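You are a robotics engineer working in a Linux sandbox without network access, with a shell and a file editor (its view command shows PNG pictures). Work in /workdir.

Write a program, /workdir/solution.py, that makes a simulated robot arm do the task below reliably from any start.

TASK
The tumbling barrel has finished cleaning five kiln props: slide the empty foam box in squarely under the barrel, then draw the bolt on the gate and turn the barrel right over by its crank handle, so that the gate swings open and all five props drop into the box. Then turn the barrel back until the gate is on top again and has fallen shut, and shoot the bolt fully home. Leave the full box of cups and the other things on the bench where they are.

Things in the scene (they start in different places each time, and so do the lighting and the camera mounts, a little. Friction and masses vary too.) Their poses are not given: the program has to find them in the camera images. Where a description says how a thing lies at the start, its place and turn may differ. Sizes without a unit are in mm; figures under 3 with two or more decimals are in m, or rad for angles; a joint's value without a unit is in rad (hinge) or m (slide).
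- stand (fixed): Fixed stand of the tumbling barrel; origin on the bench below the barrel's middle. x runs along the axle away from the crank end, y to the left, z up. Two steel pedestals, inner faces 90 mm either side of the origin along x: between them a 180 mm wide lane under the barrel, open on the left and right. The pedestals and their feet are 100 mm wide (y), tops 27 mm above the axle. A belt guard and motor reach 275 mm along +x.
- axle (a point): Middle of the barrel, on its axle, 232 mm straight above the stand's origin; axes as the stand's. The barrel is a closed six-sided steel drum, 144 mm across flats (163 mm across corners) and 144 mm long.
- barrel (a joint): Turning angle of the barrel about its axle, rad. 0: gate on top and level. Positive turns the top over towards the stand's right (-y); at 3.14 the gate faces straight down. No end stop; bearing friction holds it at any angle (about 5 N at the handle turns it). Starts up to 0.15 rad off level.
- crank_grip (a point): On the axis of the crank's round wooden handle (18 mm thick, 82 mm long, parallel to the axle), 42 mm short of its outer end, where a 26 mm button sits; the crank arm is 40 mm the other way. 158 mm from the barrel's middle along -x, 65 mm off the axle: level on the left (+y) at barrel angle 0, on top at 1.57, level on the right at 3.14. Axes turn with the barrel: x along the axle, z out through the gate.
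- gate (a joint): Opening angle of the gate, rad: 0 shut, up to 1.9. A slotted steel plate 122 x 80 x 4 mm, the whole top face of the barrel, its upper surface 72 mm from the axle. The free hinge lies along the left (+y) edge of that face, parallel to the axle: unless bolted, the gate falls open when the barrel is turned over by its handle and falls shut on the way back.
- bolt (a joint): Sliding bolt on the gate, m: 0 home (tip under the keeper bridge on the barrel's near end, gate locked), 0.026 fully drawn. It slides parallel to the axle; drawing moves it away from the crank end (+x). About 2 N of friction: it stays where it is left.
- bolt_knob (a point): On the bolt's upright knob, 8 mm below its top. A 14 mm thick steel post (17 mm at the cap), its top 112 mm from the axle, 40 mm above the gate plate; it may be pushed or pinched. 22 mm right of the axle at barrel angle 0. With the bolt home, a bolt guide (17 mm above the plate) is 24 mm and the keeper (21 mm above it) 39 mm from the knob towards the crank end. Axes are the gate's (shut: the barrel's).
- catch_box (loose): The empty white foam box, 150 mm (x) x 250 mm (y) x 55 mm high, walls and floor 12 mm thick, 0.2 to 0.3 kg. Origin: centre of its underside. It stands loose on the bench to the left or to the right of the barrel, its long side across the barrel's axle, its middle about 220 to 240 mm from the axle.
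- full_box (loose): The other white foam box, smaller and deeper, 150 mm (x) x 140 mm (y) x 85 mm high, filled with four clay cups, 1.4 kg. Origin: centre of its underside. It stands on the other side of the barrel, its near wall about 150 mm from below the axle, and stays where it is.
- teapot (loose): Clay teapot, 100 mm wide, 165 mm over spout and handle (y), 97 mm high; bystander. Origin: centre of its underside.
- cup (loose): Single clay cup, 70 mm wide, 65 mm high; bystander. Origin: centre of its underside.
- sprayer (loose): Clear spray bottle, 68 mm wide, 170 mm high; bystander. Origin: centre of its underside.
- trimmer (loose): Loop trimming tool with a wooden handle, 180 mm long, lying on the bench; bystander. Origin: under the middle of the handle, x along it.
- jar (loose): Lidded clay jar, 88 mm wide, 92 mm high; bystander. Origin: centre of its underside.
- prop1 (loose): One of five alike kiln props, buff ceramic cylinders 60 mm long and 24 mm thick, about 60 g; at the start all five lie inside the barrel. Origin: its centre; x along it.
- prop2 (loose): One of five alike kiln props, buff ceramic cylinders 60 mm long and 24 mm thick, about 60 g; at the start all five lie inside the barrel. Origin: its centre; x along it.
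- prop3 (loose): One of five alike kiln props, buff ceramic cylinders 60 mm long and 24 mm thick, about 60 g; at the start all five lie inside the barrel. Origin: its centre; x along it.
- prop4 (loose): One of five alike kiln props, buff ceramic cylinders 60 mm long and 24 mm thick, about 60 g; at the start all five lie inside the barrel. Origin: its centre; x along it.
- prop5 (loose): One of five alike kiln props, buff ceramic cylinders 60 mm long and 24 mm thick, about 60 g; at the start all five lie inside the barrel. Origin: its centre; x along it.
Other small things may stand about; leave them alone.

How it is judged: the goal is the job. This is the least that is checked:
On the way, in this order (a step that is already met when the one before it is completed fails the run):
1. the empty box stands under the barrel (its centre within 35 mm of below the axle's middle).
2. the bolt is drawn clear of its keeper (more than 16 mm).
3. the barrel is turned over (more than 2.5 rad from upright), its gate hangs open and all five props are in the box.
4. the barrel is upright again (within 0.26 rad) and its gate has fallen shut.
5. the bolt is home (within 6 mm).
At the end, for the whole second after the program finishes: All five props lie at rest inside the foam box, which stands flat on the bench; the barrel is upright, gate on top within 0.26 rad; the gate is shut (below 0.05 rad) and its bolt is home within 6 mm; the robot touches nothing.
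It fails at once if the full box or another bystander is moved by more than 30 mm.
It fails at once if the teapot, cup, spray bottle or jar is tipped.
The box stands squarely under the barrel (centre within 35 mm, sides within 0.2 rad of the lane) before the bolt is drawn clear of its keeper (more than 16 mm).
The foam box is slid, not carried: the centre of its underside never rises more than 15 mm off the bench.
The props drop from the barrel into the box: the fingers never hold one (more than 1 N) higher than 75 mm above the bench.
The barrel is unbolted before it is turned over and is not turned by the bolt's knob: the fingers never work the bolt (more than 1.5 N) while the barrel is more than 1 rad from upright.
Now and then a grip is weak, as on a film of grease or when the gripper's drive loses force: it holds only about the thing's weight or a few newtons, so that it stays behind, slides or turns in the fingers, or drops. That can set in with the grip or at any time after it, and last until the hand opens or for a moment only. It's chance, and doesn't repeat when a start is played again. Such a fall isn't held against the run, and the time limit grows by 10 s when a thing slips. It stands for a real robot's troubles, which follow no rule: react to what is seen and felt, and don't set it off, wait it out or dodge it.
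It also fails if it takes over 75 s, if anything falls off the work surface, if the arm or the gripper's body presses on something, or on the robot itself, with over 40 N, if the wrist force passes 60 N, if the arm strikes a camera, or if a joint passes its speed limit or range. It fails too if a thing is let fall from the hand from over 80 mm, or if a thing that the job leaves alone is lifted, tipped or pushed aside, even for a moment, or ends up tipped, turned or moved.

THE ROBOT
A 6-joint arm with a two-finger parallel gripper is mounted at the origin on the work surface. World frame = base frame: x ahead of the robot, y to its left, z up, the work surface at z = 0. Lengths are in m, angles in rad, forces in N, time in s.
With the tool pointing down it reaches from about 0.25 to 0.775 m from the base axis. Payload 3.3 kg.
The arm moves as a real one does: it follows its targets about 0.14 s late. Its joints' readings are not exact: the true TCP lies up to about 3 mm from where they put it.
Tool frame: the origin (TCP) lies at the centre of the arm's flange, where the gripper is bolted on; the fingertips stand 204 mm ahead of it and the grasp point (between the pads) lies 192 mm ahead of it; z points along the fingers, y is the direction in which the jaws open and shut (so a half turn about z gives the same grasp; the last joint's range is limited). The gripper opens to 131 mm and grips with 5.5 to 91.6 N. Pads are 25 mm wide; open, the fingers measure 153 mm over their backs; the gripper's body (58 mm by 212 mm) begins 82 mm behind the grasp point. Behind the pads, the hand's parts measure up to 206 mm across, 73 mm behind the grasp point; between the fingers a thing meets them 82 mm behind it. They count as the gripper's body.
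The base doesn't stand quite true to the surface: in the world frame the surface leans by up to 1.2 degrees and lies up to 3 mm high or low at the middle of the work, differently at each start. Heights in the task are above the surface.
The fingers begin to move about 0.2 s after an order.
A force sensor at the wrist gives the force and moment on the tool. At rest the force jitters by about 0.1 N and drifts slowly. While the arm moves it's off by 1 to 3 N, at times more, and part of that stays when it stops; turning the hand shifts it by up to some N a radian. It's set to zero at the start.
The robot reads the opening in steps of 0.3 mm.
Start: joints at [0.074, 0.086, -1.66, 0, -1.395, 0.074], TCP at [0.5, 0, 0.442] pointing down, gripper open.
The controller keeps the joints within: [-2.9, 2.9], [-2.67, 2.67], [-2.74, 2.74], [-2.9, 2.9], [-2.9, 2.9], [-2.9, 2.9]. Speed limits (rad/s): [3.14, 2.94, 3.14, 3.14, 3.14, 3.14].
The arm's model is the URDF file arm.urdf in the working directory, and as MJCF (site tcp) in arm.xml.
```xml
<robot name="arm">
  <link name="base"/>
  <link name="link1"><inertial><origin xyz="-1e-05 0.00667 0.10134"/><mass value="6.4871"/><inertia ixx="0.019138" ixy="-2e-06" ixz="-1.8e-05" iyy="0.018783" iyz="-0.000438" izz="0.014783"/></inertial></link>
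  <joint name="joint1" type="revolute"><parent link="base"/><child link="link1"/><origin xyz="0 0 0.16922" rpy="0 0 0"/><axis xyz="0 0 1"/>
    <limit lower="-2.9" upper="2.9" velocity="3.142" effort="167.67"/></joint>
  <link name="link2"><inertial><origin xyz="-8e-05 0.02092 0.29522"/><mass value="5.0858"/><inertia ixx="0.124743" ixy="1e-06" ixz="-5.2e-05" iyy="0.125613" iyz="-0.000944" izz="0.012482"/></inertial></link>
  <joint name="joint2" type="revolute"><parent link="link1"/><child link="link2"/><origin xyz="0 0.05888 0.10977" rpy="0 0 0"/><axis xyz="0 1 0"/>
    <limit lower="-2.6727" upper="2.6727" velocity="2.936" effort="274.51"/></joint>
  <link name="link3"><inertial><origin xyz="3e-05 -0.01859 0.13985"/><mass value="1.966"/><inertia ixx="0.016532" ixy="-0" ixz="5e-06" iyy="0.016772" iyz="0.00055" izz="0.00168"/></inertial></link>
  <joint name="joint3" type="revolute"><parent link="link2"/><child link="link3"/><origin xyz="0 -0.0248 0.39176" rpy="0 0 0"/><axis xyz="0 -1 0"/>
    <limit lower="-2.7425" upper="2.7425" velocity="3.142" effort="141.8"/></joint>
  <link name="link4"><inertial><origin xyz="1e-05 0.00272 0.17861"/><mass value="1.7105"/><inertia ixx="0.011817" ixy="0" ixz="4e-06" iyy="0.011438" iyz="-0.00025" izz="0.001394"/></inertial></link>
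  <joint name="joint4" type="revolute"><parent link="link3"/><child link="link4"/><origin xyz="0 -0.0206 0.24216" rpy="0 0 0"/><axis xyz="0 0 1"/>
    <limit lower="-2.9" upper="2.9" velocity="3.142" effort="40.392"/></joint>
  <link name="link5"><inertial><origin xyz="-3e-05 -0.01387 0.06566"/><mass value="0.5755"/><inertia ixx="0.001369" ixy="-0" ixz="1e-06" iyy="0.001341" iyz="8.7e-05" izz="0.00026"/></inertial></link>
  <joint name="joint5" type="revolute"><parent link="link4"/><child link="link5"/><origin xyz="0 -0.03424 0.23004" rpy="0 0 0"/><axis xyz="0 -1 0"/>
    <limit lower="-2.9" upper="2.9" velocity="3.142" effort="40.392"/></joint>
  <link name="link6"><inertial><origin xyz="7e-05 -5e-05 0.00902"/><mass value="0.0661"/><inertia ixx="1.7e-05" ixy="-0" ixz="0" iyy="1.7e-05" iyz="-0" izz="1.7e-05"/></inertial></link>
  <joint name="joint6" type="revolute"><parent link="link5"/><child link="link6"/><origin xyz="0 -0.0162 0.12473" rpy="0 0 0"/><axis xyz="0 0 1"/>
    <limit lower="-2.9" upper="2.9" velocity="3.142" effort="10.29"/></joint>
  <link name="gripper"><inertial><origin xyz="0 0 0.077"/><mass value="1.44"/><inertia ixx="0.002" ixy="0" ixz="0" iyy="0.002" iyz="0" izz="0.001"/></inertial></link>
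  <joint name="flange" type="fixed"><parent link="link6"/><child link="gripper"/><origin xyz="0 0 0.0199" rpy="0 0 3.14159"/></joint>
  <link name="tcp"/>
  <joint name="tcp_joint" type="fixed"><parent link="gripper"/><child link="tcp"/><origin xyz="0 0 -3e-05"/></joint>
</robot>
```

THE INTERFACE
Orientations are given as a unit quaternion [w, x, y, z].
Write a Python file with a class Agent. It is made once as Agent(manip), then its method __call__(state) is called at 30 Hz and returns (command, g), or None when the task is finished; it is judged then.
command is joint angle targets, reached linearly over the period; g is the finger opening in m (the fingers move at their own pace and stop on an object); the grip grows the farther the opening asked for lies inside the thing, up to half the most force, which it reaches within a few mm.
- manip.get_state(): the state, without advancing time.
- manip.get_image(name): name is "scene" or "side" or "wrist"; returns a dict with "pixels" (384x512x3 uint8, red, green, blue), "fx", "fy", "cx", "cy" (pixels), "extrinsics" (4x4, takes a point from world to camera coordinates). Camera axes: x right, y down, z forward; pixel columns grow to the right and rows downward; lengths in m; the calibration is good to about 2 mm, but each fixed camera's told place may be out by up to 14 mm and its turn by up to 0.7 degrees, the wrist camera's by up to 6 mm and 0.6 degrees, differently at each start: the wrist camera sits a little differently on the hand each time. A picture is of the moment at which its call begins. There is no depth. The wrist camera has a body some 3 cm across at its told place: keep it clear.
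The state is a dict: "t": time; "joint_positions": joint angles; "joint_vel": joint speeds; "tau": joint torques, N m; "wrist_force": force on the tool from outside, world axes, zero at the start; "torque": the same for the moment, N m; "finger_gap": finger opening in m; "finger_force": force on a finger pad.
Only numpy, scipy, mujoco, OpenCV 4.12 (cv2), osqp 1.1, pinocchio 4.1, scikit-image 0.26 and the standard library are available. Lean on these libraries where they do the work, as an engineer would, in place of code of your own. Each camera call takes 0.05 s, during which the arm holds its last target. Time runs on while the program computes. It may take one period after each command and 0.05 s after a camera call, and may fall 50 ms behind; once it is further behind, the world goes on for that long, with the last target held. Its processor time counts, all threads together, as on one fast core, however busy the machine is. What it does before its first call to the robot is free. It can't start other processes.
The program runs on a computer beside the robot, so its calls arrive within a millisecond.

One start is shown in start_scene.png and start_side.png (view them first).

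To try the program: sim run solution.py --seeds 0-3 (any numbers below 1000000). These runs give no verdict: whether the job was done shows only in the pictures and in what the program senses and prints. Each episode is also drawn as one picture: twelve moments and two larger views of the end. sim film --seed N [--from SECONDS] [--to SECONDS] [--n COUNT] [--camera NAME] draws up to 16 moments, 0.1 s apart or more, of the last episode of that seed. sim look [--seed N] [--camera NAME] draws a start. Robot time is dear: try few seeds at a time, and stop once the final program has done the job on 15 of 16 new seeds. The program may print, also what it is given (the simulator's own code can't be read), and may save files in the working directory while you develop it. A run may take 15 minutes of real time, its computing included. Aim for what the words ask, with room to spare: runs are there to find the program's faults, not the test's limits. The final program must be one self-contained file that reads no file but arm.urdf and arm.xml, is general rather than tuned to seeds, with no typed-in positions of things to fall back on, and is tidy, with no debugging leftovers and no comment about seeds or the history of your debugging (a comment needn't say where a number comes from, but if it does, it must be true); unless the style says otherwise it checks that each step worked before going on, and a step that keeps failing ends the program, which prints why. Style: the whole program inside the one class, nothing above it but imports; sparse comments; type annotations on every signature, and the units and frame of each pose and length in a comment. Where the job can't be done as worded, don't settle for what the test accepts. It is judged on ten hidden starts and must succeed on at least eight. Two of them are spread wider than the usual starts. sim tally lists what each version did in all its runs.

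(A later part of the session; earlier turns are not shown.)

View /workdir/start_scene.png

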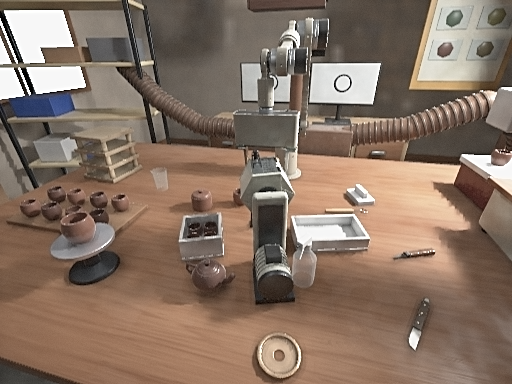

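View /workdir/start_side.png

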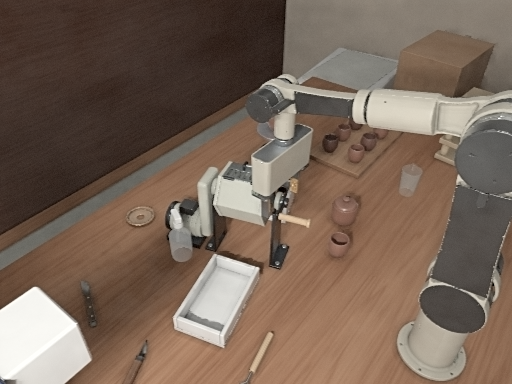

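```bash
cd /workdir; python - <<'E'
s=open('/workdir/solution.py').read()
a=s.index("    def count_in_view(");b=s.index("    # --------------------------------------------------------------------- arm")
s=s[:a]+'''    def last_prop_share(self, view: dict[str, Any], count: int) -> float:
        """Covers the buff in the box with count - 1 cylinders; returns how much of one more is left."""
        poses = np.array([self.pose((0, 0, 0.026), (0, 0, yaw)) for yaw in np.arange(18) * np.pi / 18]
                         + [self.pose((0, 0, 0.042), (0, np.pi / 2, 0))])
        grid = np.stack(np.meshgrid(np.arange(-0.054, 0.055, 0.003), np.arange(-0.105, 0.106, 0.003), 0),
                        axis=-1).reshape(-1, 3)
        inside = self.rod((-29, -17, -6, 6, 17, 29), 0, 0, 11.5, 5) / 1000
        points = (inside @ poses[:, :3, :3].transpose(0, 2, 1) + poses[:, None, :3, 3]).reshape(-1, 3)
        box, labels = self.frame(self.BOX), self.prop_map(view)
        places = self.pixels(view, box, grid[:, None] + points).astype(np.float32)
        shell = self.rod((-31, 31), 0, 0, 13) / 1000
        covered = np.zeros((count, *labels.shape), np.uint8)
        for number in [*range(count - 1)] * 3 + [count - 1]:
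            covered[number] = 0
            rest = np.where(covered.any(axis=0), np.minimum(labels, 0), labels)
            gain = self.sample(rest, places).reshape(len(grid), len(poses), -1).mean(axis=2)
            place, turn = np.unravel_index(gain.argmax(), gain.shape)
            self.fill(covered[number], self.pixels(view, box @ self.pose(grid[place]) @ poses[turn], shell), 1)
        self.covered=covered
        return float(gain.max())

'''+s[b:]
s=s.replace('''        return np.where(yellow > foam + max((buff - foam) / 2, 0.018), 1, -1).astype(np.float32) * shown
''','''        labels = np.where(yellow > foam + max((buff - foam) / 2, 0.018), 1, -1).astype(np.float32)
        seam = cv2.morphologyEx(view["bright"], cv2.MORPH_BLACKHAT, np.ones((7, 7))) > 0.25
        labels[seam] = -1
        return labels * shown
''')
open('/workdir/solution.py','w').write(s)
E
cat > dev/t3.py <<'E'
from vis import *
import pickle,glob,time,os
from solution import Agent
a=Agent(None);ims=[]
for f in sorted(glob.glob('data/r_*.pkl'),key=os.path.getmtime):
    D=pickle.load(open(f,'rb'));V=[v for v in D['views'] if v['fits'] and v['fits'][-1][1]==(0,4)][-2:];t=time.time();G=[]
    for W in V:
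        a.x=W['fits'][-1][0];v=a.make_view(W['image'],W['state']);l=a.prop_map(v);G.append(np.round([a.last_prop_share(v,k) for k in(6,5)],2))
        im=np.dstack([(l>0)*255,(l>0)*200,(l<0)*120]).astype('u1')
        for c in a.covered: cv2.drawContours(im,cv2.findContours(c,0,1)[0],-1,(255,0,0))
        ims.append(im[:190,150:400])
    print(f[7:15],*G,round(time.time()-t,2))
while len(ims)%6: ims.append(ims[0]*0)
cv2.imwrite('pics/a.png',np.vstack([np.hstack(ims[i:i+6]) for i in range(0,len(ims),6)])[...,::-1])
E
python dev/t3.py
```

View /workdir/pics/a.png

```text
8cc333fc [0.23 0.25] [0.13 0.3 ] 1.44
cff5f405 [0.15 0.09] [0.16 0.18] 1.41
cb8bfa14 [0.1  0.11] [0.2  0.36] 1.46
fe0c5f92 [0.02 0.15] [0.42 0.47] 1.48
45620c62 [0.09 0.33] [0.22 0.44] 1.62
42748a51 [0.19 0.33] [0.27 0.27] 1.71
```

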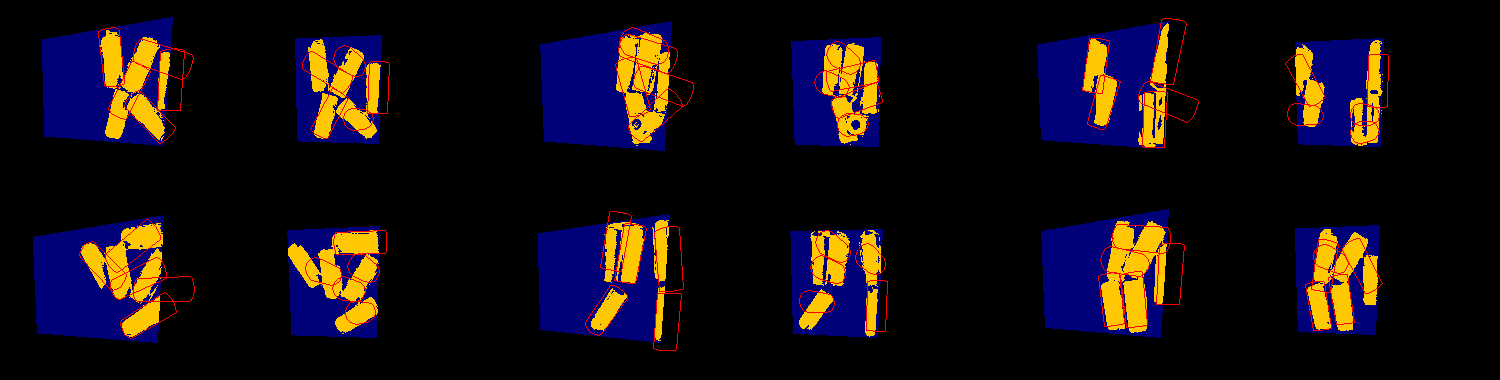

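```bash
cd /workdir; python - <<'E'
s=open('/workdir/solution.py').read()
a=s.index("    def last_prop_share(");b=s.index("    # --------------------------------------------------------------------- arm")
s=s[:a]+'''    def last_prop_share(self, view: dict[str, Any], count: int) -> float:
        """Covers the buff in the box with count - 1 cylinders; returns how much of one more is left."""
        turns = [self.pose((0, 0, 0.026), (0, 0, yaw)) for yaw in np.arange(18) * np.pi / 18]
        turns.append(self.pose((0, 0, 0.042), (0, np.pi / 2, 0)))
        grid = np.stack(np.meshgrid(np.arange(-0.054, 0.055, 0.003), np.arange(-0.105, 0.106, 0.003), 0), axis=-1)
        poses = (self.pose(grid.reshape(-1, 1, 3)) @ np.array(turns)).reshape(-1, 4, 4)
        core = self.rod((-28, -17, -6, 6, 17, 28), 0, 0, 11, 5) / 1000
        points = core @ poses[:, :3, :3].transpose(0, 2, 1) + poses[:, None, :3, 3]
        fits = (np.abs(points[..., :2]) < (0.066, 0.116)).all(axis=(1, 2))
        poses, box, labels = poses[fits], self.frame(self.BOX), self.prop_map(view)
        places = self.pixels(view, box, points[fits]).astype(np.float32)
        ray = poses[:, :3, 3] - np.linalg.inv(view["extrinsics"] @ box)[:3, 3]
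        end_on = np.abs((ray * poses[:, :3, 0]).sum(axis=1)) / np.linalg.norm(ray, axis=1)
        area = np.sqrt(1 - end_on ** 2) + 0.31 * end_on  # as a share of a prop seen from the side
        shell = self.rod((-31, 31), 0, 0, 13) / 1000
        covered = np.zeros((count, *labels.shape), np.uint8)
        for number in [*range(count - 1)] * 3 + [count - 1]:
            covered[number] = 0
            rest = np.where(covered.any(axis=0), np.minimum(labels, 0), labels)
            gain = self.sample(rest, places).mean(axis=1) * area
            self.fill(covered[number], self.pixels(view, box @ poses[gain.argmax()], shell), 1)
        self.covered=covered
        return float(gain.max())

'''+s[b:]
open('/workdir/solution.py','w').write(s)
E
python dev/t3.py
```

View /workdir/pics/a.png

```text
Traceback (most recent call last):
  File "/workdir/dev/t3.py", line 8, in <module>
    a.x=W['fits'][-1][0];v=a.make_view(W['image'],W['state']);l=a.prop_map(v);G.append(np.round([a.last_prop_share(v,k) for k in(6,5)],2))
                                                                                                 ~~~~~~~~~~~~~~~~~^^^^^
  File "/workdir/solution.py", line 442, in last_prop_share
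    gain = self.sample(rest, places).mean(axis=1) * area
           ~~~~~~~~~~~^^^^^^^^^^^^^^
  File "/workdir/solution.py", line 232, in sample
    return cv2.remap(image, places.astype(np.float32), None, cv2.INTER_LINEAR)
           ~~~~~~~~~^^^^^^^^^^^^^^^^^^^^^^^^^^^^^^^^^^^^^^^^^^^^^^^^^^^^^^^^^^
cv2.error: OpenCV(4.12.0) /io/opencv/modules/imgproc/src/imgwarp.cpp:1713: error: (-215:Assertion failed) dst.cols < SHRT_MAX && dst.rows < SHRT_MAX && src.cols < SHRT_MAX && src.rows < SHRT_MAX in function 'remap'
```

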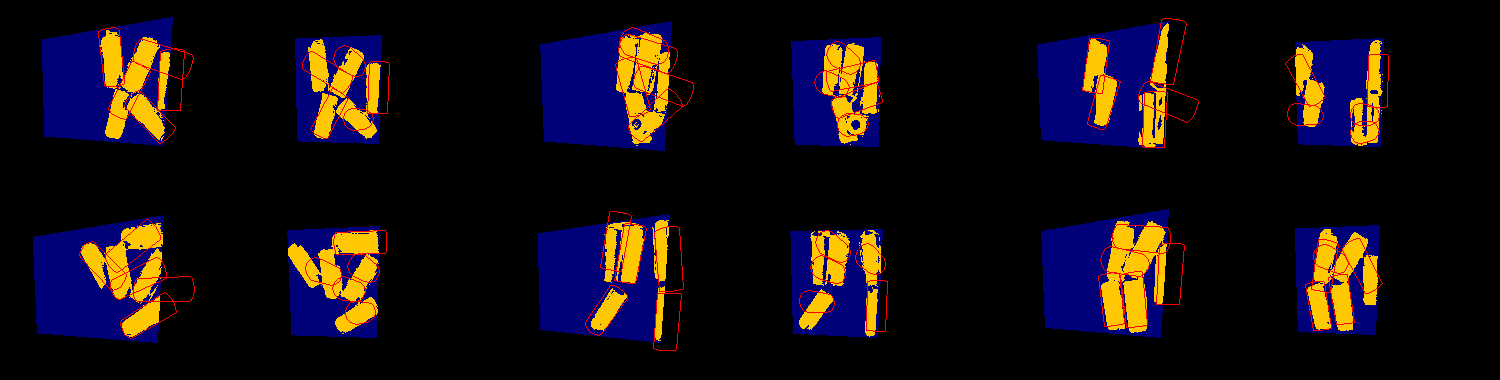

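```bash
cd /workdir; python - <<'E'
s=open('/workdir/solution.py').read()
s=s.replace('''        places = self.pixels(view, box, points[fits]).astype(np.float32)
''','''        columns, rows = np.rint(self.pixels(view, box, points[fits])).astype(int).T
        places = np.ravel_multi_index((rows, columns), labels.shape, mode="clip")
''').replace("self.sample(rest, places).mean(axis=1) * area","rest.take(places).mean(axis=0) * area")
open('/workdir/solution.py','w').write(s)
E
python dev/t3.py
```

View /workdir/pics/a.png

```text
8cc333fc [0.   0.41] [0.14 0.35] 1.38
cff5f405 [0.1  0.21] [0.07 0.14] 1.25
cb8bfa14 [0.07 0.24] [0.03 0.37] 1.27
fe0c5f92 [0.17 0.21] [0.1  0.28] 1.38
45620c62 [0.03 0.4 ] [0.2 0.4] 1.21
42748a51 [0.17 0.41] [0.07 0.38] 1.44
```

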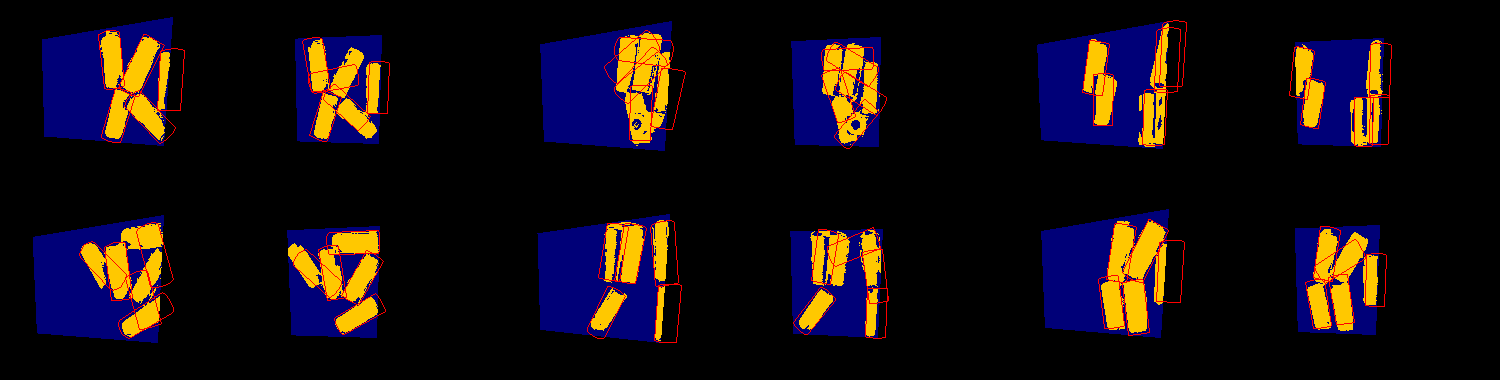

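```bash
cd /workdir; python - <<'E'
s=open('/workdir/solution.py').read()
a=s.index("        covered = np.zeros((count,");b=s.index("    # --------------------------------------------------------------------- arm")
s=s[:a]+'''        # A prop's shading does not change along its length.
        shown = (labels.take(places) != 0).reshape(6, 5, -1)
        steps = np.abs(np.diff(view["bright"].take(places).reshape(6, 5, -1), axis=0))
        pairs = shown[1:] & shown[:-1]
        even = np.exp(-((steps * pairs).sum(axis=(0, 1)) + 0.3) / (pairs.sum(axis=(0, 1)) + 3) / 0.15)
        self.covered=[];G=[]
        for number in range(7):
            gain = labels.take(places).mean(axis=0) * area
            best = (gain * even).argmax()
            G.append(gain[best])
            covered = np.zeros_like(view["free"])
            self.fill(covered, self.pixels(view, box @ poses[best], shell), 1)
            labels[(covered > 0) & (labels > 0)] = 0
            self.covered.append(covered)
        self.covered=self.covered[:5]
        return G

'''+s[b:]
open('/workdir/solution.py','w').write(s)
E
sed -i 's/\[a.last_prop_share(v,k) for k in(6,5)\]/a.last_prop_share(v,5)/' dev/t3.py; python dev/t3.py
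```

View /workdir/pics/a.png

```text
8cc333fc [0.62 0.83 0.84 0.66 0.41 0.03 0.  ] [0.69 0.81 0.61 0.65 0.55 0.14 0.  ] 0.67
cff5f405 [0.95 0.68 0.76 0.24 0.2  0.17 0.  ] [0.89 0.61 0.51 0.48 0.24 0.2  0.03] 0.59
cb8bfa14 [0.69 0.67 0.81 0.41 0.2  0.03 0.  ] [0.8  0.6  0.62 0.57 0.37 0.07 0.07] 0.47
fe0c5f92 [0.97 0.66 0.55 0.58 0.41 0.07 0.  ] [0.8  0.76 0.77 0.63 0.37 0.21 0.03] 0.57
45620c62 [0.88 0.42 0.42 0.41 0.34 0.1  0.  ] [0.66 0.76 0.52 0.5  0.31 0.17 0.03] 0.64
42748a51 [0.95 0.89 0.99 0.61 0.41 0.17 0.07] [0.75 0.88 0.61 0.8  0.43 0.07 0.07] 0.55
```

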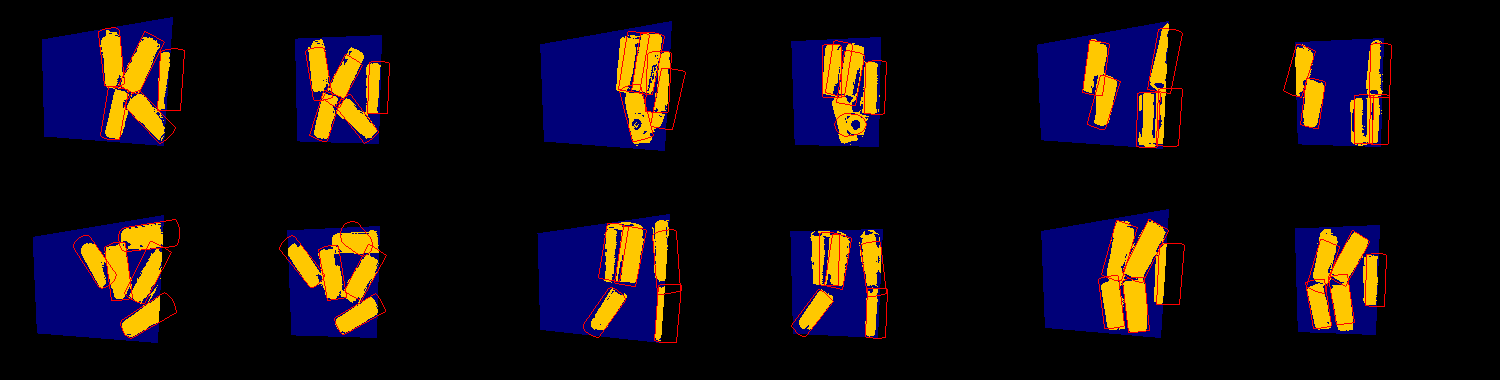

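```bash
cd /workdir; python - <<'E'
s=open('/workdir/solution.py').read()
def R(a,b):
    global s
    assert a in s,a
    s=s.replace(a,b)
def between(a,b,new):
    global s
    i=s.index(a);j=s.index(b,i) if b else len(s)
    s=s[:i]+new+s[j:]

between("    def prop_map(","    # --------------------------------------------------------------------- arm",'''    def prop_map(self, view: dict[str, Any]) -> np.ndarray:
        """Per pixel: 1 on buff seen through the box's opening, -1 on foam or a seam, 0 where hidden."""
        opening = self.block((-0.062, 0.062), (-0.112, 0.112), (0.055,))  # m, box frame
        drum = self.rod((-0.075, 0.075), 0, 0, 0.086, 6)  # m, barrel frame
        shown = np.zeros_like(view["free"])
        self.fill(shown, self.pixels(view, self.frame(self.BOX), opening), 1)
        self.fill(shown, self.pixels(view, self.frame(self.DRUM), drum), 0)
        if not shown.any():
            return shown.astype(np.float32)
        green, blue = cv2.split(cv2.GaussianBlur(view["rgb"], (0, 0), 0.8))[1:]
        yellow = (green - blue) / (green + blue + 20)
        foam, buff = np.percentile(yellow[shown > 0], (25, 92))
        seam = cv2.morphologyEx(view["bright"], cv2.MORPH_BLACKHAT, np.ones((7, 7))) > 0.25
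        prop = (yellow > foam + max((buff - foam) / 2, 0.018)) & ~seam
        return np.where(prop, 1, -1).astype(np.float32) * shown

    def count_props(self, view: dict[str, Any]) -> int:
        """Counts props by laying cylinders in the box, one by one, over the buff still unexplained."""
        # Candidate poses, lying or standing: m, box frame. Core and shell: m, prop frame.
        turns = [self.pose((0, 0, 0.026), (0, 0, yaw)) for yaw in np.arange(18) * np.pi / 18]
        turns.append(self.pose((0, 0, 0.042), (0, np.pi / 2, 0)))
        grid = np.stack(np.meshgrid(np.arange(-0.054, 0.055, 0.003), np.arange(-0.105, 0.106, 0.003), 0), axis=-1)
        poses = (self.pose(grid.reshape(-1, 1, 3)) @ np.array(turns)).reshape(-1, 4, 4)
        core = self.rod((-0.028, -0.017, -0.006, 0.006, 0.017, 0.028), 0, 0, 0.011, 5)
        shell = self.rod((-0.031, 0.031), 0, 0, 0.013)
        points = core @ poses[:, :3, :3].transpose(0, 2, 1) + poses[:, None, :3, 3]
        fits = (np.abs(points[..., :2]) < (0.066, 0.116)).all(axis=(1, 2))
        poses, box, labels = poses[fits], self.frame(self.BOX), self.prop_map(view)
        columns, rows = np.rint(self.pixels(view, box, points[fits])).astype(int).T
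        places = np.ravel_multi_index((rows, columns), labels.shape, mode="clip")
        ray = poses[:, :3, 3] - np.linalg.inv(view["extrinsics"] @ box)[:3, 3]
        end_on = np.abs((ray * poses[:, :3, 0]).sum(axis=1)) / np.linalg.norm(ray, axis=1)
        area = np.sqrt(1 - end_on ** 2) + 0.31 * end_on  # as a share of a prop seen from the side
        # A prop's shading hardly changes along its length.
        shown = (labels.take(places) != 0).reshape(6, 5, -1)
        steps = np.abs(np.diff(view["bright"].take(places).reshape(6, 5, -1), axis=0))
        pairs = shown[1:] & shown[:-1]
        even = np.exp(-((steps * pairs).sum(axis=(0, 1)) + 0.3) / (pairs.sum(axis=(0, 1)) + 3) / 0.15)
        count = 0
        for _ in range(self.PROPS + 1):
            gain = labels.take(places).mean(axis=0) * area
            best = (gain * even).argmax()
            count += int(gain[best] > 0.2)
            covered = np.zeros_like(view["free"])
            self.fill(covered, self.pixels(view, box @ poses[best], shell), 1)
            labels[(covered > 0) & (labels > 0)] = 0
        return count

''')
R("    JOINT_LIMIT =","    PROPS = 5\n    JOINT_LIMIT =")
R("2.9, 2.9, 2.9]) - 0.05\n","2.9, 2.9, 2.9]) - 0.05  # rad\n")
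R("    DT = 1 / 30\n","    DT = 1 / 30  # s\n")
R("self.opening = 0.131\n","self.opening = 0.131  # m\n")
R('''    A "hand pose" is the tool frame moved to the grasp point, given in the stand frame.
''','''    A "hand pose" is the tool frame moved to the grasp point, given in the stand frame;
    so is every place passed to hand() unless its comment names another frame.
''')
R('''        blocks = [[(x, y, z) for x in (-0.03, 0.03) for y in (-0.11, 0.11) for z in (-0.1, -0.08)]]
''','''        # The hand's body and fingers: m, tool axes, from the grasp point.
        blocks = [self.block((-0.03, 0.03), (-0.11, 0.11), (-0.1, -0.08))]
''')
between("        cell = 0.002","    def slot_pattern(",'''        cell = 0.002  # m
        xs, ys = np.arange(0.3, 0.95, cell), np.arange(-0.4, 0.4, cell)  # m, world frame
        plan = self.plan_view(view, view["bright"], np.eye(4), self.AXLE_Z + self.GATE_Z, xs, ys)
        plan -= cv2.GaussianBlur(plan, (0, 0), 4)
        pattern = self.slot_pattern(cell)
        guesses = []
        for yaw in np.arange(-0.84, 0.85, 0.06):
            turned = cv2.warpAffine(pattern, cv2.getRotationMatrix2D((40, 40), np.degrees(yaw), 1), (81, 81))
            _, score, _, (column, row) = cv2.minMaxLoc(cv2.matchTemplate(plan, turned, cv2.TM_CCORR_NORMED))
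            guesses.append((score, xs[row + 40], ys[column + 40], yaw))
        near = np.linspace(-0.004, 0.004, 5)  # m
        offsets = {self.X: near, self.Y: near, self.Z: near[::2] * 1.5, self.YAW: np.array([-0.02, 0, 0.02])}
        found = []
        # The barrel may be off level, and the match may be out by one slot.
        for (_, gate_x, gate_y, yaw), angle, slot in product(sorted(guesses)[-3:], np.arange(-2, 3) * 0.1, (-1, 0, 1)):
            shift = self.pose(turn=(0, 0, yaw))[:2, :2] @ (slot * self.SLOT_PITCH, self.GATE_Z * np.sin(angle))
            x = self.x.copy()
            x[[self.X, self.Y, self.YAW, self.BARREL]] = gate_x + shift[0], gate_y + shift[1], yaw, angle
            found.append(self.search(view, x, (self.DRUM, self.PLATE), offsets))
        return max(found, key=lambda guess: guess[0])[1]

''')
R("from typing import Any","from itertools import product\nfrom typing import Any")
R("for x in 16.1 * np.arange(-3, 4)]","for x in 1000 * self.SLOT_PITCH * np.arange(-3, 4)]")
R("    WALL_X =","    SLOT_PITCH = 0.0161  # m, between the gate's slots\n    WALL_X =")
R("        for side in (1, -1):\n            grid","        for side in (1, -1):\n            # The patch that only the empty box fills with white: m, stand frame.\n            grid")
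R("        x[[self.BOX_X, self.BOX_YAW]] = 0\n","        x[[self.BOX_X, self.BOX_YAW]] = 0  # the offsets below: m and rad, stand frame\n")
R(".get(part, 0.006)\n",".get(part, 0.006)  # m\n")
R('''               steady: bool = False, unloaded: np.ndarray | None = None) -> Steps:
        """Moves along hand poses path(0..1); stops and returns False if the force changes by limit (N).

        Given''','''               steady: bool = False, widest: float = np.inf, unloaded: np.ndarray | None = None) -> Steps:
        """Moves along hand poses path(0..1).

        Stops and returns False if the force changes by limit (N) or the jaws give way to widest (m).
        Given''')
R("if np.linalg.norm(load) > limit:","if np.linalg.norm(load) > limit or self.state[\"finger_gap\"] > widest:")
R("-0.004, 0.005)\n","-0.004, 0.005)  # m, stand z\n")
R("for back in np.arange(0, 0.15, 0.02))\n","for back in np.arange(0, 0.2, 0.02))  # m, stand x\n")

between("    def job(",None,'''    def job(self) -> Steps:
        side = yield from self.survey()
        yield from self.place_box(side)
        if not (yield from self.inspect_gate(side)):
            raise self.Failure("the gate cannot be made out")
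        yield from self.set_bolt(self.BOLT_TRAVEL, side)
        count = yield from self.pour((np.pi + 0.2, np.pi - 0.3, np.pi + 0.15))
        if count < self.PROPS and self.state["t"] < 49:  # a second pour and the bolt need about 25 s
            count = yield from self.pour((np.pi + 0.35, np.pi - 0.5, np.pi + 0.35))
        yield from self.right_barrel()
        yield from self.set_bolt(0.0, -1)
        if count < self.PROPS:
            raise self.Failure(f"the gate is bolted again, but only {count} props can be made out in the box")
        print(f"Done at {self.state['t']:.1f} s.")

    def survey(self) -> Steps:
        """Finds the stand and the empty box; returns the box's side (+1 left, -1 right)."""
        machine = (self.STAND, self.DRUM, self.PLATE, self.SLIDE)
        # Until the stand is found its frame is the world's, so these viewpoints are in m, world frame.
        start = self.forward(self.q)[:2, 3]
        yield from self.move(self.hand((*start, self.CLEAR_Z)))
        for across, pitch in ((0.0, 0.06), (0.0, 0.25), (0.15, 0.0), (-0.15, 0.0)):
            yield from self.move(self.pose((start[0] + 0.05, across, 0.5), (0, -pitch, 0)) @ self.hand((0, 0, 0)))
            view = yield from self.look()
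            guess = self.find_stand(view)
            self.x[[self.X, self.Y, self.YAW]] = guess[[self.X, self.Y, self.YAW]]
            match = self.refine(view, guess, machine)
            if match[self.PLATE] > 0.6 and match[self.DRUM] > 0.45:
                break
            self.x, self.cov = np.zeros(len(self.PRIOR)), np.diag(self.PRIOR ** 2)
        else:
            raise self.Failure("the barrel cannot be found")
        side = self.find_side(view)
        # A second picture with the hand turned reveals the camera's mount error.
        yield from self.move(self.within_reach(self.hand((-0.1, side * 0.025, 0.46), side * np.pi / 2)))
        view = yield from self.look()
        self.refine(view, self.register(view, machine, 0.018), machine)
        if not self.locate_box(view, side * 0.232, 0.032):
            raise self.Failure("the empty box cannot be found")
        return side

    def locate_box(self, view: dict[str, Any], place: float, spread: float) -> bool:
        """Measures the box afresh, searching spread (m) either side of a place (m, stand y)."""
        self.loosen({self.BOX_X: 0.02, self.BOX_Y: 0.02, self.BOX_YAW: 0.1})
        before = self.x, self.cov
        self.x = self.find_box(view, self.x, place + np.arange(-spread, spread + 0.001, 0.032))
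        if self.refine(view, self.x, (self.STAND, self.BOX))[self.BOX] > 0.42:
            return True
        self.x, self.cov = before
        return False

    def place_box(self, side: int) -> Steps:
        """Slides the box in by its long wall until it is seen to stand under the barrel."""
        yaw = side * np.pi / 2
        tolerance = (0.008, 0.014, 0.08)  # m, m, rad, stand frame
        for _ in range(5):
            yield from self.slide_box(side)
            outer = side * (max(side * self.x[self.BOX_Y], 0) + 0.11)
            for hand in (self.hand((-0.05, outer, 0.13), yaw, side * 0.55),
                         self.hand((-0.08, side * 0.19, 0.24), yaw, side * 0.3)):
                yield from self.move(self.within_reach(hand))
                if self.locate_box((yield from self.look()), side * 0.128, 0.128):
                    break
            else:
                raise self.Failure("the box cannot be found again")
            if (np.abs(self.x[[self.BOX_X, self.BOX_Y, self.BOX_YAW]]) < tolerance).all():
                yield from self.move(self.within_reach(self.hand((-0.1, side * 0.16, self.CLEAR_Z), yaw)))
                return
        raise self.Failure("the box will not go squarely under the barrel")

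    def slide_box(self, side: int) -> Steps:
        """One go: pinches the wall, squares the box to the lane, slides it in and lets go."""
        # hold: m, box frame; above, stop: m, stand frame. The hand leans outwards to clear
        # the barrel; if that is out of reach, it stands upright and brings the box part way.
        yaw, above = side * np.pi / 2, self.pose((0, side * 0.015, 0.085))
        hold, stop = self.hand((self.WALL_X, side * 0.085, 0.04), yaw, side * 0.3), 0.0
        if not self.reachable(self.pose((0, side * 0.01, 0)) @ above @ self.in_stand(self.BOX) @ hold):
            hold, stop = self.hand((self.WALL_X, 0, 0.04), yaw), side * 0.145
        self.opening = 0.045
        if self.here()[2, 3] > 0.3:
            place = (self.in_stand(self.BOX) @ hold)[:2, 3]
            yield from self.move(self.within_reach(self.hand((*place, self.CLEAR_Z), yaw)))
        yield from self.move(above @ self.in_stand(self.BOX) @ hold)
        if not self.locate_box((yield from self.look()), self.x[self.BOX_Y], 0.032):
            return
        if (yield from self.approach(self.in_stand(self.BOX) @ hold, 0.12)):
            yield from self.wait(0.1)
            unloaded = self.force()
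            yield from self.set_jaws(self.WALL - 0.0003)
            yield from self.move(self.pose((0, 0, 0.0008)) @ self.here())  # the arm sags a little as it sets off
            # The box must be square before its leading end comes between the pedestals: m, stand y.
            distance = side * self.x[self.BOX_Y]
            square = side * max(distance - 0.03, min(distance + 0.005, 0.195))
            if (abs(self.state["finger_gap"] - self.WALL) < 0.003 and (yield from self.drag_box(square, unloaded))
                    and (yield from self.box_followed())):
                yield from self.drag_box(stop, unloaded)
        yield from self.set_jaws(0.035)
        yield from self.move(self.backed(self.here(), 0.05))

    def drag_box(self, place: float, unloaded: np.ndarray) -> Steps:
        """Slides the pinched box to a place (m, stand y) on the lane's centre line."""
        start, goal = self.in_stand(self.BOX), self.pose((0, place, 0))
        hold = np.linalg.inv(start) @ self.here()
        seconds = 0.6 + np.linalg.norm(goal[:3, 3] - start[:3, 3]) / 0.1 + 3 * abs(self.x[self.BOX_YAW])
        arrived = yield from self.follow(lambda share: self.blend(start, goal, share) @ hold, seconds, 24.0,
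                                         widest=self.WALL + 0.003, unloaded=unloaded)
        box = self.here() @ np.linalg.inv(hold)
        self.x[[self.BOX_X, self.BOX_Y, self.BOX_YAW]] = box[0, 3], box[1, 3], np.arctan2(box[1, 0], box[0, 0])
        return arrived

    def box_followed(self) -> Steps:
        """Whether the box's end wall is seen where the hand should have brought it."""
        view = yield from self.look()
        x = self.search(view, self.x, (self.BOX,), {self.BOX_Y: np.arange(-0.04, 0.041, 0.001),
                                                    self.BOX_YAW: np.arange(-0.2, 0.21, 0.01)})[1]
        slip = np.abs(x - self.x)
        return slip[self.BOX_Y] < 0.009 and slip[self.BOX_YAW] < 0.05

    def knob_hand(self, bolt: float, side: int) -> np.ndarray:
        """Hand pose with the jaws either side of the knob along the axle, for a bolt travel (m)."""
        place = np.add(self.KNOB, (bolt, 0, -0.002))  # m, barrel frame
        return self.in_stand(self.DRUM) @ self.hand(place, side * np.pi / 2)

    def inspect_gate(self, side: int) -> Steps:
        """Measures barrel angle and bolt from above the knob; returns whether the gate is seen shut."""
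        self.opening = 0.036
        for aside in (0.025, 0.045):  # m, stand y
            bolt = self.x[self.BOLT]
            yield from self.move(self.within_reach(self.pose((0, -side * aside, 0.04)) @ self.knob_hand(bolt, side)))
            view = yield from self.look()
            self.loosen({self.BARREL: 0.05, self.BOLT: 0.005})
            x = self.find_angle(view, (self.DRUM, self.PLATE), 0.3, 0.006)
            x = self.search(view, x, (self.SLIDE,), {self.BOLT: np.arange(-0.002, 0.0285, 0.0005) - bolt})[1]
            self.x[[self.BARREL, self.BOLT]] = x[[self.BARREL, self.BOLT]]
            match = self.refine(view, x, (self.DRUM, self.PLATE, self.SLIDE))
            if match[self.SLIDE] < 0.45:  # the knob is not clearly seen: keep what was felt
                self.x[self.BOLT] = bolt
            if match[self.PLATE] > 0.5:
                return True
        return False

    def set_bolt(self, goal: float, side: int) -> Steps:
        """Pushes the bolt against its stop at goal (m) and checks that it is there."""
        way = 1 if goal > 0 else -1
        play = 0.005  # m, between the knob and either pad
        for _ in range(3):
            start = np.clip(self.x[self.BOLT], 0, self.BOLT_TRAVEL)
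            if (yield from self.approach(self.knob_hand(start, side), 0.08)):
                self.opening = 0.023
                near, past = (self.knob_hand(goal + way * beyond, side) for beyond in (0.001, 0.012))
                if (yield from self.approach(near, 0.03, 8.0)):
                    yield from self.follow(lambda share: self.blend(near, past, share), 1.3, 5.0, steady=True)
                self.x[self.BOLT] = self.here()[0, 3] - self.KNOB[0] - way * play
                self.opening = 0.036
                yield from self.move(self.pose((-way * 0.003, 0, 0)) @ self.here())
            if not (yield from self.inspect_gate(side)):
                raise self.Failure("the gate is not seen shut")
            if abs(self.x[self.BOLT] - goal) < 0.003:
                return
        raise self.Failure("the bolt will not " + ("draw" if goal else "go home"))

    def crank_hand(self, angle: float) -> np.ndarray:
        """Hand pose with the handle between the pads at a barrel angle (rad).

        The hand leans with the crank so that a pad's face pushes the handle round, and reaches
        deeper either side of the top so that the handle rolls along the pad without jamming.
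        """
        handle = (self.CRANK_X, self.CRANK_R * np.cos(angle), self.AXLE_Z + self.CRANK_R * np.sin(angle))
        depth = 0.016 - 0.013 * np.sin(angle)  # m, tool z: how far the grasp point reaches past the handle
        return self.backed(self.hand(handle, 0.0, (np.pi / 2 - angle) / 2), -depth)

    def measure_crank(self, spread: float) -> Steps:
        """Checks the crank's place in a picture, and its angle if that may be out by spread (rad)."""
        view = yield from self.look()
        near = np.linspace(-0.0075, 0.0075, 11)  # m, world frame
        x = self.search(view, self.x, (self.STAND,), {self.X: near, self.Y: near, self.Z: near[::2]})[1]
        self.refine(view, x, (self.STAND,))
        if spread:
            self.loosen({self.BARREL: 0.05})
            self.x[self.BARREL] = self.find_angle(view, (self.DRUM,), spread, 0.0015)[self.BARREL]

    def leave_crank(self) -> Steps:
        yield from self.set_jaws(0.05)
        yield from self.move(self.backed(self.here(), 0.065))
        self.on_crank = False

    def turn_barrel(self, goal: float) -> Steps:
        """Cranks the barrel to goal (rad), taking hold of the handle again whenever it is lost."""
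        for attempt in range(4):
            if not self.on_crank:
                self.opening = 0.05
                yield from self.move(self.backed(self.crank_hand(self.x[self.BARREL]), 0.065))
                yield from self.measure_crank(0.6 if attempt else 0.0)
                if attempt and abs(self.x[self.BARREL] - goal) < 0.08:
                    return
                self.on_crank = yield from self.approach(self.crank_hand(self.x[self.BARREL]), 0.1)
                if self.on_crank:
                    yield from self.set_jaws(0.0195)  # the handle must be free to turn in the jaws
            if self.on_crank:
                start = self.x[self.BARREL]
                turned = yield from self.follow(lambda share: self.crank_hand(start + share * (goal - start)),
                                                0.4 + abs(goal - start) / 0.9, 28.0, widest=0.028)
                self.x[self.BARREL] = np.pi / 2 + 2 * np.arcsin(self.here()[1, 2])
                if turned and max(self.pad_forces) > 0.3:
                    return
            yield from self.leave_crank()
        raise self.Failure("the barrel will not turn by its handle")

    def crank(self, angles: tuple[float, ...]) -> Steps:
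        """Goes to the crank, turns the barrel through the angles (rad) and comes away above it."""
        self.opening = 0.05
        yield from self.move(self.hand((self.CRANK_X, 0.05, self.CLEAR_Z), 0.0, 0.2))
        for angle in angles:
            yield from self.turn_barrel(angle)
        if self.on_crank:
            yield from self.leave_crank()
        yield from self.move(self.hand((self.CRANK_X, 0.04, 0.36), 0.0, 0.2))

    def pour(self, rocking: tuple[float, ...]) -> Steps:
        """Turns the barrel over through the angles (rad) and back; returns the props seen in the box."""
        yield from self.crank((*rocking, 0.0))
        count = 0
        for hand in (self.hand((-0.1, -0.18, 0.21), 0.0, -0.62), self.hand((-0.1, -0.16, 0.26), 0.0, -0.22)):
            yield from self.move(hand)
            view = yield from self.look()
            self.locate_box(view, 0.0, 0.0)
            count = max(count, self.count_props(view))
            if count >= self.PROPS:
                break
        yield from self.move(self.within_reach(self.hand((-0.1, -0.13, self.CLEAR_Z), -0.7, -0.2)))
        return count

    def right_barrel(self) -> Steps:
        """Makes sure that the barrel is upright with its gate shut."""
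        for attempt in range(3):
            if attempt:
                yield from self.crank((0.0,))
                yield from self.move(self.hand((self.CRANK_X, 0.0, self.CLEAR_Z)))
            if (yield from self.inspect_gate(-1)) and abs(self.x[self.BARREL]) < 0.15:
                return
        raise self.Failure("the barrel is not upright with its gate shut")
''')
open('/workdir/solution.py','w').write(s)
w=open('dev/wrap.txt').read()
w=w.replace("    def follow(",'''    def count_props(s,v):
        r=super().count_props(v); s.views[-1]['count']=r; s.events.append(f"count {r}"); print('count',r); return r
    def box_followed(s):
        r=yield from super().box_followed(); s.events.append(f"followed {r}")
        if not r: print('box did not follow')
        return r
    def follow(''').replace("if not r: print(s.events[-1])","if not r and not k.get('steady'): print(s.events[-1])")
open('dev/wrap.txt','w').write(w)
E
cat > dev/t5.py <<'E'
# replay recorded views through the new perception
from vis import *
import pickle,glob,time
from solution import Agent
for f in sorted(glob.glob('data/r_*.pkl')):
    D=pickle.load(open(f,'rb'));a=Agent(None);V=D['views'];mv=lambda i:a.make_view(V[i]['image'],V[i]['state'])
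    t=time.time();v=mv(0);g=a.find_stand(v);a.x[[0,1,5]]=g[[0,1,5]];m=a.refine(v,g,(0,1,2,3));t=time.time()-t;s=a.find_side(v)
    pl=[]
    for side in(1,-1):
        grid=(a.frame(0),.04,np.arange(-.05,.05,.003),side*np.arange(.17,.33,.003));sh=a.plan_view(v,v['free'],*grid)>0
        pl.append((((a.plan_view(v,v['red'],*grid)<.06)&(a.plan_view(v,v['bright'],*grid)>np.median(v['bright'][v['free']>0])-.4)&sh).sum()/(sh.sum()+1)).round(2))
    print(f[7:15],round(t,2),m.round(2),s,pl)
    v=mv(1);a.refine(v,a.register(v,(0,1,2,3),.018),(0,1,2,3));print('  ',a.locate_box(v,s*.232,.032),a.x);print('  ',a.locate_box(mv(2),a.x[9],.032),a.x)
    a.x=V[3]['x0'].copy();v=mv(3);x=a.search(v,a.x,(4,),{9:np.arange(-.04,.041,.001),10:np.arange(-.2,.21,.01)})[1];print('   slip',(x-a.x)[9:11])
    a.x=V[2]['x0'].copy();v=mv(2);a.loosen({8:.02,9:.02,10:.1});a.x=a.find_box(v,a.x,np.array([a.x[9]-s*.08]));print('   false match',a.refine(v,a.x,(0,4))[4])
E
python dev/t5.py
cat > dev/reach.py <<'E'
from vis import *
from solution import Agent
import collections
class M(Agent):
    def look(s): yield; return None
    def find_stand(s,v): return s.true.copy()
    def refine(s,v,x,w): return np.ones(5)
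    def register(s,*a): return s.x
    def find_side(s,v): return s.side
    def find_box(s,v,x,p):
        x=x.copy()
        if not s.seen: x[8:11]=s.true[8:11];x[6]=s.true[6];s.seen=1
        return x
    def search(s,v,x,w,o):
        x=x.copy()
        if w==(3,): x[7]=np.clip(x[7],0,.026)
        return 1,x
    def sweep(s,v,x,*a): return x.copy()
    def count_props(s,v): return s.n
r=np.random.default_rng(0);import io,contextlib
for i in range(60):
    a=M(None);a.seen=0;a.n=5 if i%5 else 4;a.side=r.choice([-1,1]);a.true=np.zeros(17);a.true[[0,1,5,6,8,9,10]]=r.uniform(.53,.72),-a.side*r.uniform(-.06,.18),r.uniform(-.55,.55),r.uniform(-.15,.15),r.uniform(-.02,.02),a.side*r.uniform(.21,.25),r.uniform(-.2,.2)
    q=np.array([0.074,0.086,-1.66,0,-1.395,0.074]);g=.131;t=0;Q=[];o=io.StringIO()
    with contextlib.redirect_stdout(o):
      while 1:
        c=a(dict(t=t,joint_positions=q,wrist_force=np.array([0,0,0.]),finger_gap=g,finger_force=1.))
        if c is None:break
        q,g=c;Q.append(q);t+=1/30
    Q=np.array(Q);print(a.side,a.true[[0,1,5]].round(2),a.n,o.getvalue().strip()[:60],'vmax',(abs(np.diff(Q,axis=0)).max()*30).round(2),'q5',abs(Q[:,4]).min().round(2),'q3',Q[:,2].min().round(2),'q6',abs(Q[:,5]).max().round(2))
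E
python dev/reach.py
```

```text
42748a51 0.46 [0.93 0.89 0.96 0.93 0.  ] 1 [np.float64(1.0), np.float64(0.34)]
   True [ 0.6445 -0.0621  0.0003 -0.0027  0.0095  0.1422  0.1029  0.0001  0.0048  0.2376  0.087   0.0024  0.0002 -0.0007  0.0025  0.0023  0.0002]
   True [ 0.6447 -0.063  -0.0011 -0.0083  0.0084  0.1426  0.1059  0.0001 -0.0008  0.2369  0.0851  0.0025  0.0003 -0.0009  0.0027  0.0019  0.0005]
   slip [0.001 0.   ]
   false match 0.2727272727272727
45620c62 0.44 [0.57 0.78 0.96 1.   0.  ] 1 [np.float64(1.0), np.float64(0.36)]
   True [ 0.655   0.0525  0.0003 -0.0078 -0.0029  0.4018 -0.0883  0.     -0.0059  0.2387  0.0352 -0.0014  0.0009 -0.0006 -0.0027  0.0015  0.0017]
   True [ 0.6548  0.0532  0.0017 -0.0066 -0.0036  0.4058 -0.0886  0.     -0.0138  0.2387  0.034  -0.0011  0.0007 -0.0005 -0.0034  0.0007  0.0057]
   slip [0.001 0.01 ]
   false match 0.3695652173913043
8cc333fc 0.42 [0.74 0.9  0.95 0.89 0.  ] 1 [np.float64(1.0), np.float64(0.34)]
   True [ 0.6394 -0.0654 -0.0014  0.0169 -0.0037 -0.0461  0.1451  0.0002 -0.0112  0.228  -0.0884  0.0018 -0.0031  0.0009  0.0012  0.0008 -0.0004]
   True [ 0.6395 -0.0661 -0.0022  0.0123 -0.0039 -0.0455  0.1477  0.0002 -0.0184  0.2283 -0.0897  0.002  -0.0031  0.0008  0.0012  0.0003  0.0001]
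   slip [0.001 0.   ]
   false match 0.17647058823529413
cb8bfa14 0.42 [0.64 0.76 0.9  1.   0.  ] -1 [np.float64(0.44), np.float64(1.0)]
   True [ 0.6582  0.0447 -0.0012 -0.0064  0.008  -0.0079 -0.0347  0.      0.0028 -0.222   0.0634  0.0009 -0.0017  0.0005 -0.0027 -0.0016 -0.0012]
   True [ 0.6581  0.0454 -0.0028 -0.0032  0.0085 -0.0056 -0.0359  0.      0.0053 -0.2237  0.065   0.001  -0.0015  0.0003 -0.0021 -0.002   0.001 ]
   slip [0.001 0.01 ]
   false match 0.1951219512195122
cff5f405 0.41 [0.59 0.77 0.96 1.   0.  ] -1 [np.float64(0.41), np.float64(1.0)]
   True [ 0.5963  0.066   0.0025 -0.0032  0.0026  0.275   0.015   0.0002  0.0064 -0.2188  0.0132  0.0012 -0.0002 -0.0051 -0.0055  0.001  -0.0005]
   True [ 0.5956  0.0673  0.0005  0.0035  0.0056  0.2755  0.0111  0.0002  0.0081 -0.2202  0.0116  0.0015  0.0004 -0.0053 -0.0038  0.0004 -0.0002]
   slip [0.001 0.   ]
   false match 0.21875
fe0c5f92 0.53 [0.88 0.84 0.92 0.86 0.  ] -1 [np.float64(0.41), np.float64(1.0)]
   True [ 0.568   0.0048  0.0008  0.0021 -0.004  -0.3427 -0.0635  0.0002 -0.0047 -0.2261  0.095  -0.0003  0.0007 -0.002  -0.0033 -0.0013 -0.0009]
   True [ 0.5684  0.0062 -0.0024  0.0085 -0.005  -0.3402 -0.0668  0.0002 -0.0018 -0.2094  0.0894 -0.      0.0015 -0.0024 -0.0015 -0.0019  0.0016]
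   slip [0.   0.01]
   false match 0.23076923076923078
1 [ 0.58  0.05 -0.53] 4 Stopped at 71.9 s: the gate is bolted again, but only 4 prop vmax 1.84 q5 1.06 q3 -2.28 q6 2.3
1 [ 0.63 -0.16  0.35] 5 Stopped at 37.0 s: a pose is out of the arm's reach vmax 1.88 q5 0.82 q3 -2.25 q6 2.17
1 [ 0.69 -0.07 -0.22] 5 Done at 43.7 s. vmax 1.88 q5 1.22 q3 -1.66 q6 1.76
-1 [ 0.65  0.09 -0.13] 5 Done at 43.8 s. vmax 1.88 q5 1.02 q3 -1.8 q6 1.91
1 [0.6  0.03 0.24] 5 Done at 44.6 s. vmax 1.86 q5 0.98 q3 -1.99 q6 1.8
1 [ 0.71 -0.03  0.08] 4 Stopped at 63.5 s: the gate is bolted again, but only 4 prop vmax 1.88 q5 1.1 q3 -1.66 q6 1.68
-1 [ 0.57  0.09 -0.46] 5 Done at 45.2 s. vmax 1.88 q5 0.82 q3 -2.25 q6 2.34
1 [ 0.54 -0.02 -0.38] 5 Done at 44.7 s. vmax 1.9 q5 1.17 q3 -2.13 q6 2.02
1 [0.57 0.04 0.09] 5 Done at 44.5 s. vmax 1.86 q5 1.04 q3 -1.91 q6 1.62
-1 [ 0.6  -0.03  0.14] 5 Done at 43.1 s. vmax 1.87 q5 1.19 q3 -2.0 q6 1.44
-1 [0.65 0.18 0.49] 4 Stopped at 70.0 s: the gate is bolted again, but only 4 prop vmax 1.88 q5 1.1 q3 -1.86 q6 1.41
-1 [0.68 0.04 0.26] 5 Done at 50.2 s. vmax 1.87 q5 1.1 q3 -1.82 q6 1.43
1 [0.71 0.06 0.4 ] 5 Stopped at 37.1 s: a pose is out of the arm's reach vmax 1.89 q5 1.0 q3 -1.84 q6 1.95
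1 [ 0.7  -0.14 -0.02] 5 Done at 44.8 s. vmax 1.89 q5 1.08 q3 -1.71 q6 1.73
-1 [ 0.61  0.16 -0.51] 5 Stopped at 21.7 s: a pose is out of the arm's reach vmax 1.87 q5 0.77 q3 -2.15 q6 2.5
1 [ 0.53 -0.12  0.01] 4 Stopped at 65.1 s: the gate is bolted again, but only 4 prop vmax 1.88 q5 0.94 q3 -2.15 q6 1.92
1 [ 0.61 -0.17  0.07] 5 Done at 45.3 s. vmax 1.87 q5 0.93 q3 -2.07 q6 1.9
-1 [0.55 0.01 0.09] 5 Done at 43.7 s. vmax 1.88 q5 1.1 q3 -1.99 q6 1.56
-1 [0.69 0.09 0.5 ] 5 Stopped at 42.2 s: a pose is out of the arm's reach vmax 1.86 q5 1.15 q3 -1.96 q6 1.27
-1 [0.56 0.04 0.45] 5 Done at 44.3 s. vmax 1.86 q5 1.22 q3 -2.27 q6 1.36
-1 [ 0.6  -0.04  0.17] 4 Stopped at 63.6 s: the gate is bolted again, but only 4 prop vmax 1.9 q5 1.2 q3 -2.05 q6 1.44
-1 [ 0.69 -0.05 -0.13] 5 Done at 43.8 s. vmax 1.87 q5 1.15 q3 -1.66 q6 1.71
-1 [0.58 0.15 0.42] 5 Done at 43.6 s. vmax 1.87 q5 1.17 q3 -1.98 q6 1.47
-1 [0.56 0.15 0.34] 5 Done at 43.8 s. vmax 1.89 q5 1.12 q3 -1.93 q6 1.56
1 [0.58 0.03 0.19] 5 Done at 44.6 s. vmax 1.9 q5 0.99 q3 -2.0 q6 1.78
1 [ 0.64 -0.08 -0.34] 4 Stopped at 63.5 s: the gate is bolted again, but only 4 prop vmax 1.9 q5 1.2 q3 -1.8 q6 1.86
-1 [0.53 0.13 0.53] 5 Done at 43.3 s. vmax 1.89 q5 1.18 q3 -2.2 q6 1.35
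1 [ 0.57 -0.08  0.11] 5 Done at 44.6 s. vmax 1.89 q5 0.94 q3 -2.11 q6 1.93
-1 [ 0.6  -0.04  0.25] 5 Done at 44.1 s. vmax 1.88 q5 1.24 q3 -2.12 q6 1.39
-1 [0.7  0.12 0.46] 5 Done at 51.0 s. vmax 1.87 q5 1.17 q3 -1.83 q6 1.38
1 [0.62 0.02 0.19] 4 Stopped at 63.5 s: the gate is bolted again, but only 4 prop vmax 1.89 q5 1.01 q3 -1.92 q6 1.72
1 [0.68 0.04 0.09] 5 Done at 44.4 s. vmax 1.88 q5 1.12 q3 -1.66 q6 1.6
1 [ 0.71 -0.13 -0.02] 5 Done at 44.9 s. vmax 1.87 q5 1.1 q3 -1.66 q6 1.78
-1 [ 0.54  0.14 -0.13] 5 Done at 44.6 s. vmax 1.87 q5 0.92 q3 -2.12 q6 2.08
-1 [ 0.7  -0.04  0.23] 5 Done at 50.8 s. vmax 1.88 q5 1.14 q3 -1.86 q6 1.34
-1 [ 0.57  0.03 -0.09] 4 Stopped at 63.7 s: the gate is bolted again, but only 4 prop vmax 1.87 q5 1.03 q3 -1.88 q6 1.79
-1 [ 0.69 -0.03  0.22] 5 Done at 49.8 s. vmax 1.85 q5 1.13 q3 -1.85 q6 1.37
1 [ 0.72 -0.17  0.  ] 5 Stopped at 18.4 s: a pose is out of the arm's reach vmax 1.83 q5 1.07 q3 -1.66 q6 1.85
-1 [0.59 0.12 0.08] 5 Done at 43.6 s. vmax 1.9 q5 1.04 q3 -1.82 q6 1.85
1 [ 0.61 -0.04  0.09] 5 Done at 44.7 s. vmax 1.85 q5 1.0 q3 -1.95 q6 1.69
1 [0.64 0.05 0.23] 4 Stopped at 63.9 s: the gate is bolted again, but only 4 prop vmax 1.88 q5 1.03 q3 -1.86 q6 1.76
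1 [ 0.72 -0.02 -0.36] 5 Stopped at 40.2 s: the box will not go squarely under the ba vmax 1.87 q5 1.19 q3 -1.66 q6 1.1
1 [ 0.67 -0.01 -0.34] 5 Done at 44.4 s. vmax 1.88 q5 1.29 q3 -1.84 q6 1.98
-1 [ 0.55  0.11 -0.19] 5 Done at 44.6 s. vmax 1.87 q5 0.91 q3 -2.13 q6 2.11
1 [ 0.57 -0.06 -0.52] 5 Done at 45.0 s. vmax 1.88 q5 1.22 q3 -2.12 q6 2.08
1 [ 0.57 -0.07 -0.54] 4 Stopped at 64.4 s: the gate is bolted again, but only 4 prop vmax 1.87 q5 1.22 q3 -2.12 q6 2.08
-1 [ 0.58  0.08 -0.12] 5 Done at 43.6 s. vmax 1.88 q5 0.98 q3 -1.96 q6 1.91
-1 [ 0.66 -0.03 -0.21] 5 Done at 43.6 s. vmax 1.89 q5 1.07 q3 -1.69 q6 1.81
1 [ 0.64 -0.05 -0.27] 5 Done at 44.3 s. vmax 1.87 q5 1.19 q3 -1.76 q6 1.83
1 [ 0.72  0.03 -0.05] 5 Done at 43.9 s. vmax 1.89 q5 1.23 q3 -1.66 q6 1.74
-1 [0.55 0.02 0.02] 4 Stopped at 63.6 s: the gate is bolted again, but only 4 prop vmax 1.88 q5 1.06 q3 -1.91 q6 1.69
1 [ 0.56 -0.14  0.35] 5 Done at 46.3 s. vmax 1.89 q5 0.79 q3 -2.38 q6 2.19
1 [ 0.67 -0.11  0.45] 5 Stopped at 38.3 s: a pose is out of the arm's reach vmax 1.86 q5 0.83 q3 -2.15 q6 2.23
1 [ 0.61 -0.04 -0.33] 5 Done at 43.9 s. vmax 1.89 q5 1.2 q3 -1.91 q6 1.93
1 [ 0.58 -0.14 -0.36] 5 Done at 44.6 s. vmax 1.89 q5 1.12 q3 -1.81 q6 1.77
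1 [ 0.64 -0.18  0.37] 4 Stopped at 37.7 s: a pose is out of the arm's reach vmax 1.86 q5 0.81 q3 -2.21 q6 2.26
-1 [ 0.57  0.13 -0.36] 5 Done at 45.2 s. vmax 1.87 q5 0.83 q3 -2.22 q6 2.3
1 [ 0.55 -0.09 -0.09] 5 Done at 44.5 s. vmax 1.9 q5 1.02 q3 -1.97 q6 1.68
1 [ 0.62 -0.01 -0.3 ] 5 Done at 44.3 s. vmax 1.88 q5 1.21 q3 -1.91 q6 1.94
1 [ 0.66 -0.07  0.38] 5 Stopped at 36.8 s: a pose is out of the arm's reach vmax 1.87 q5 0.88 q3 -2.11 q6 2.07
```

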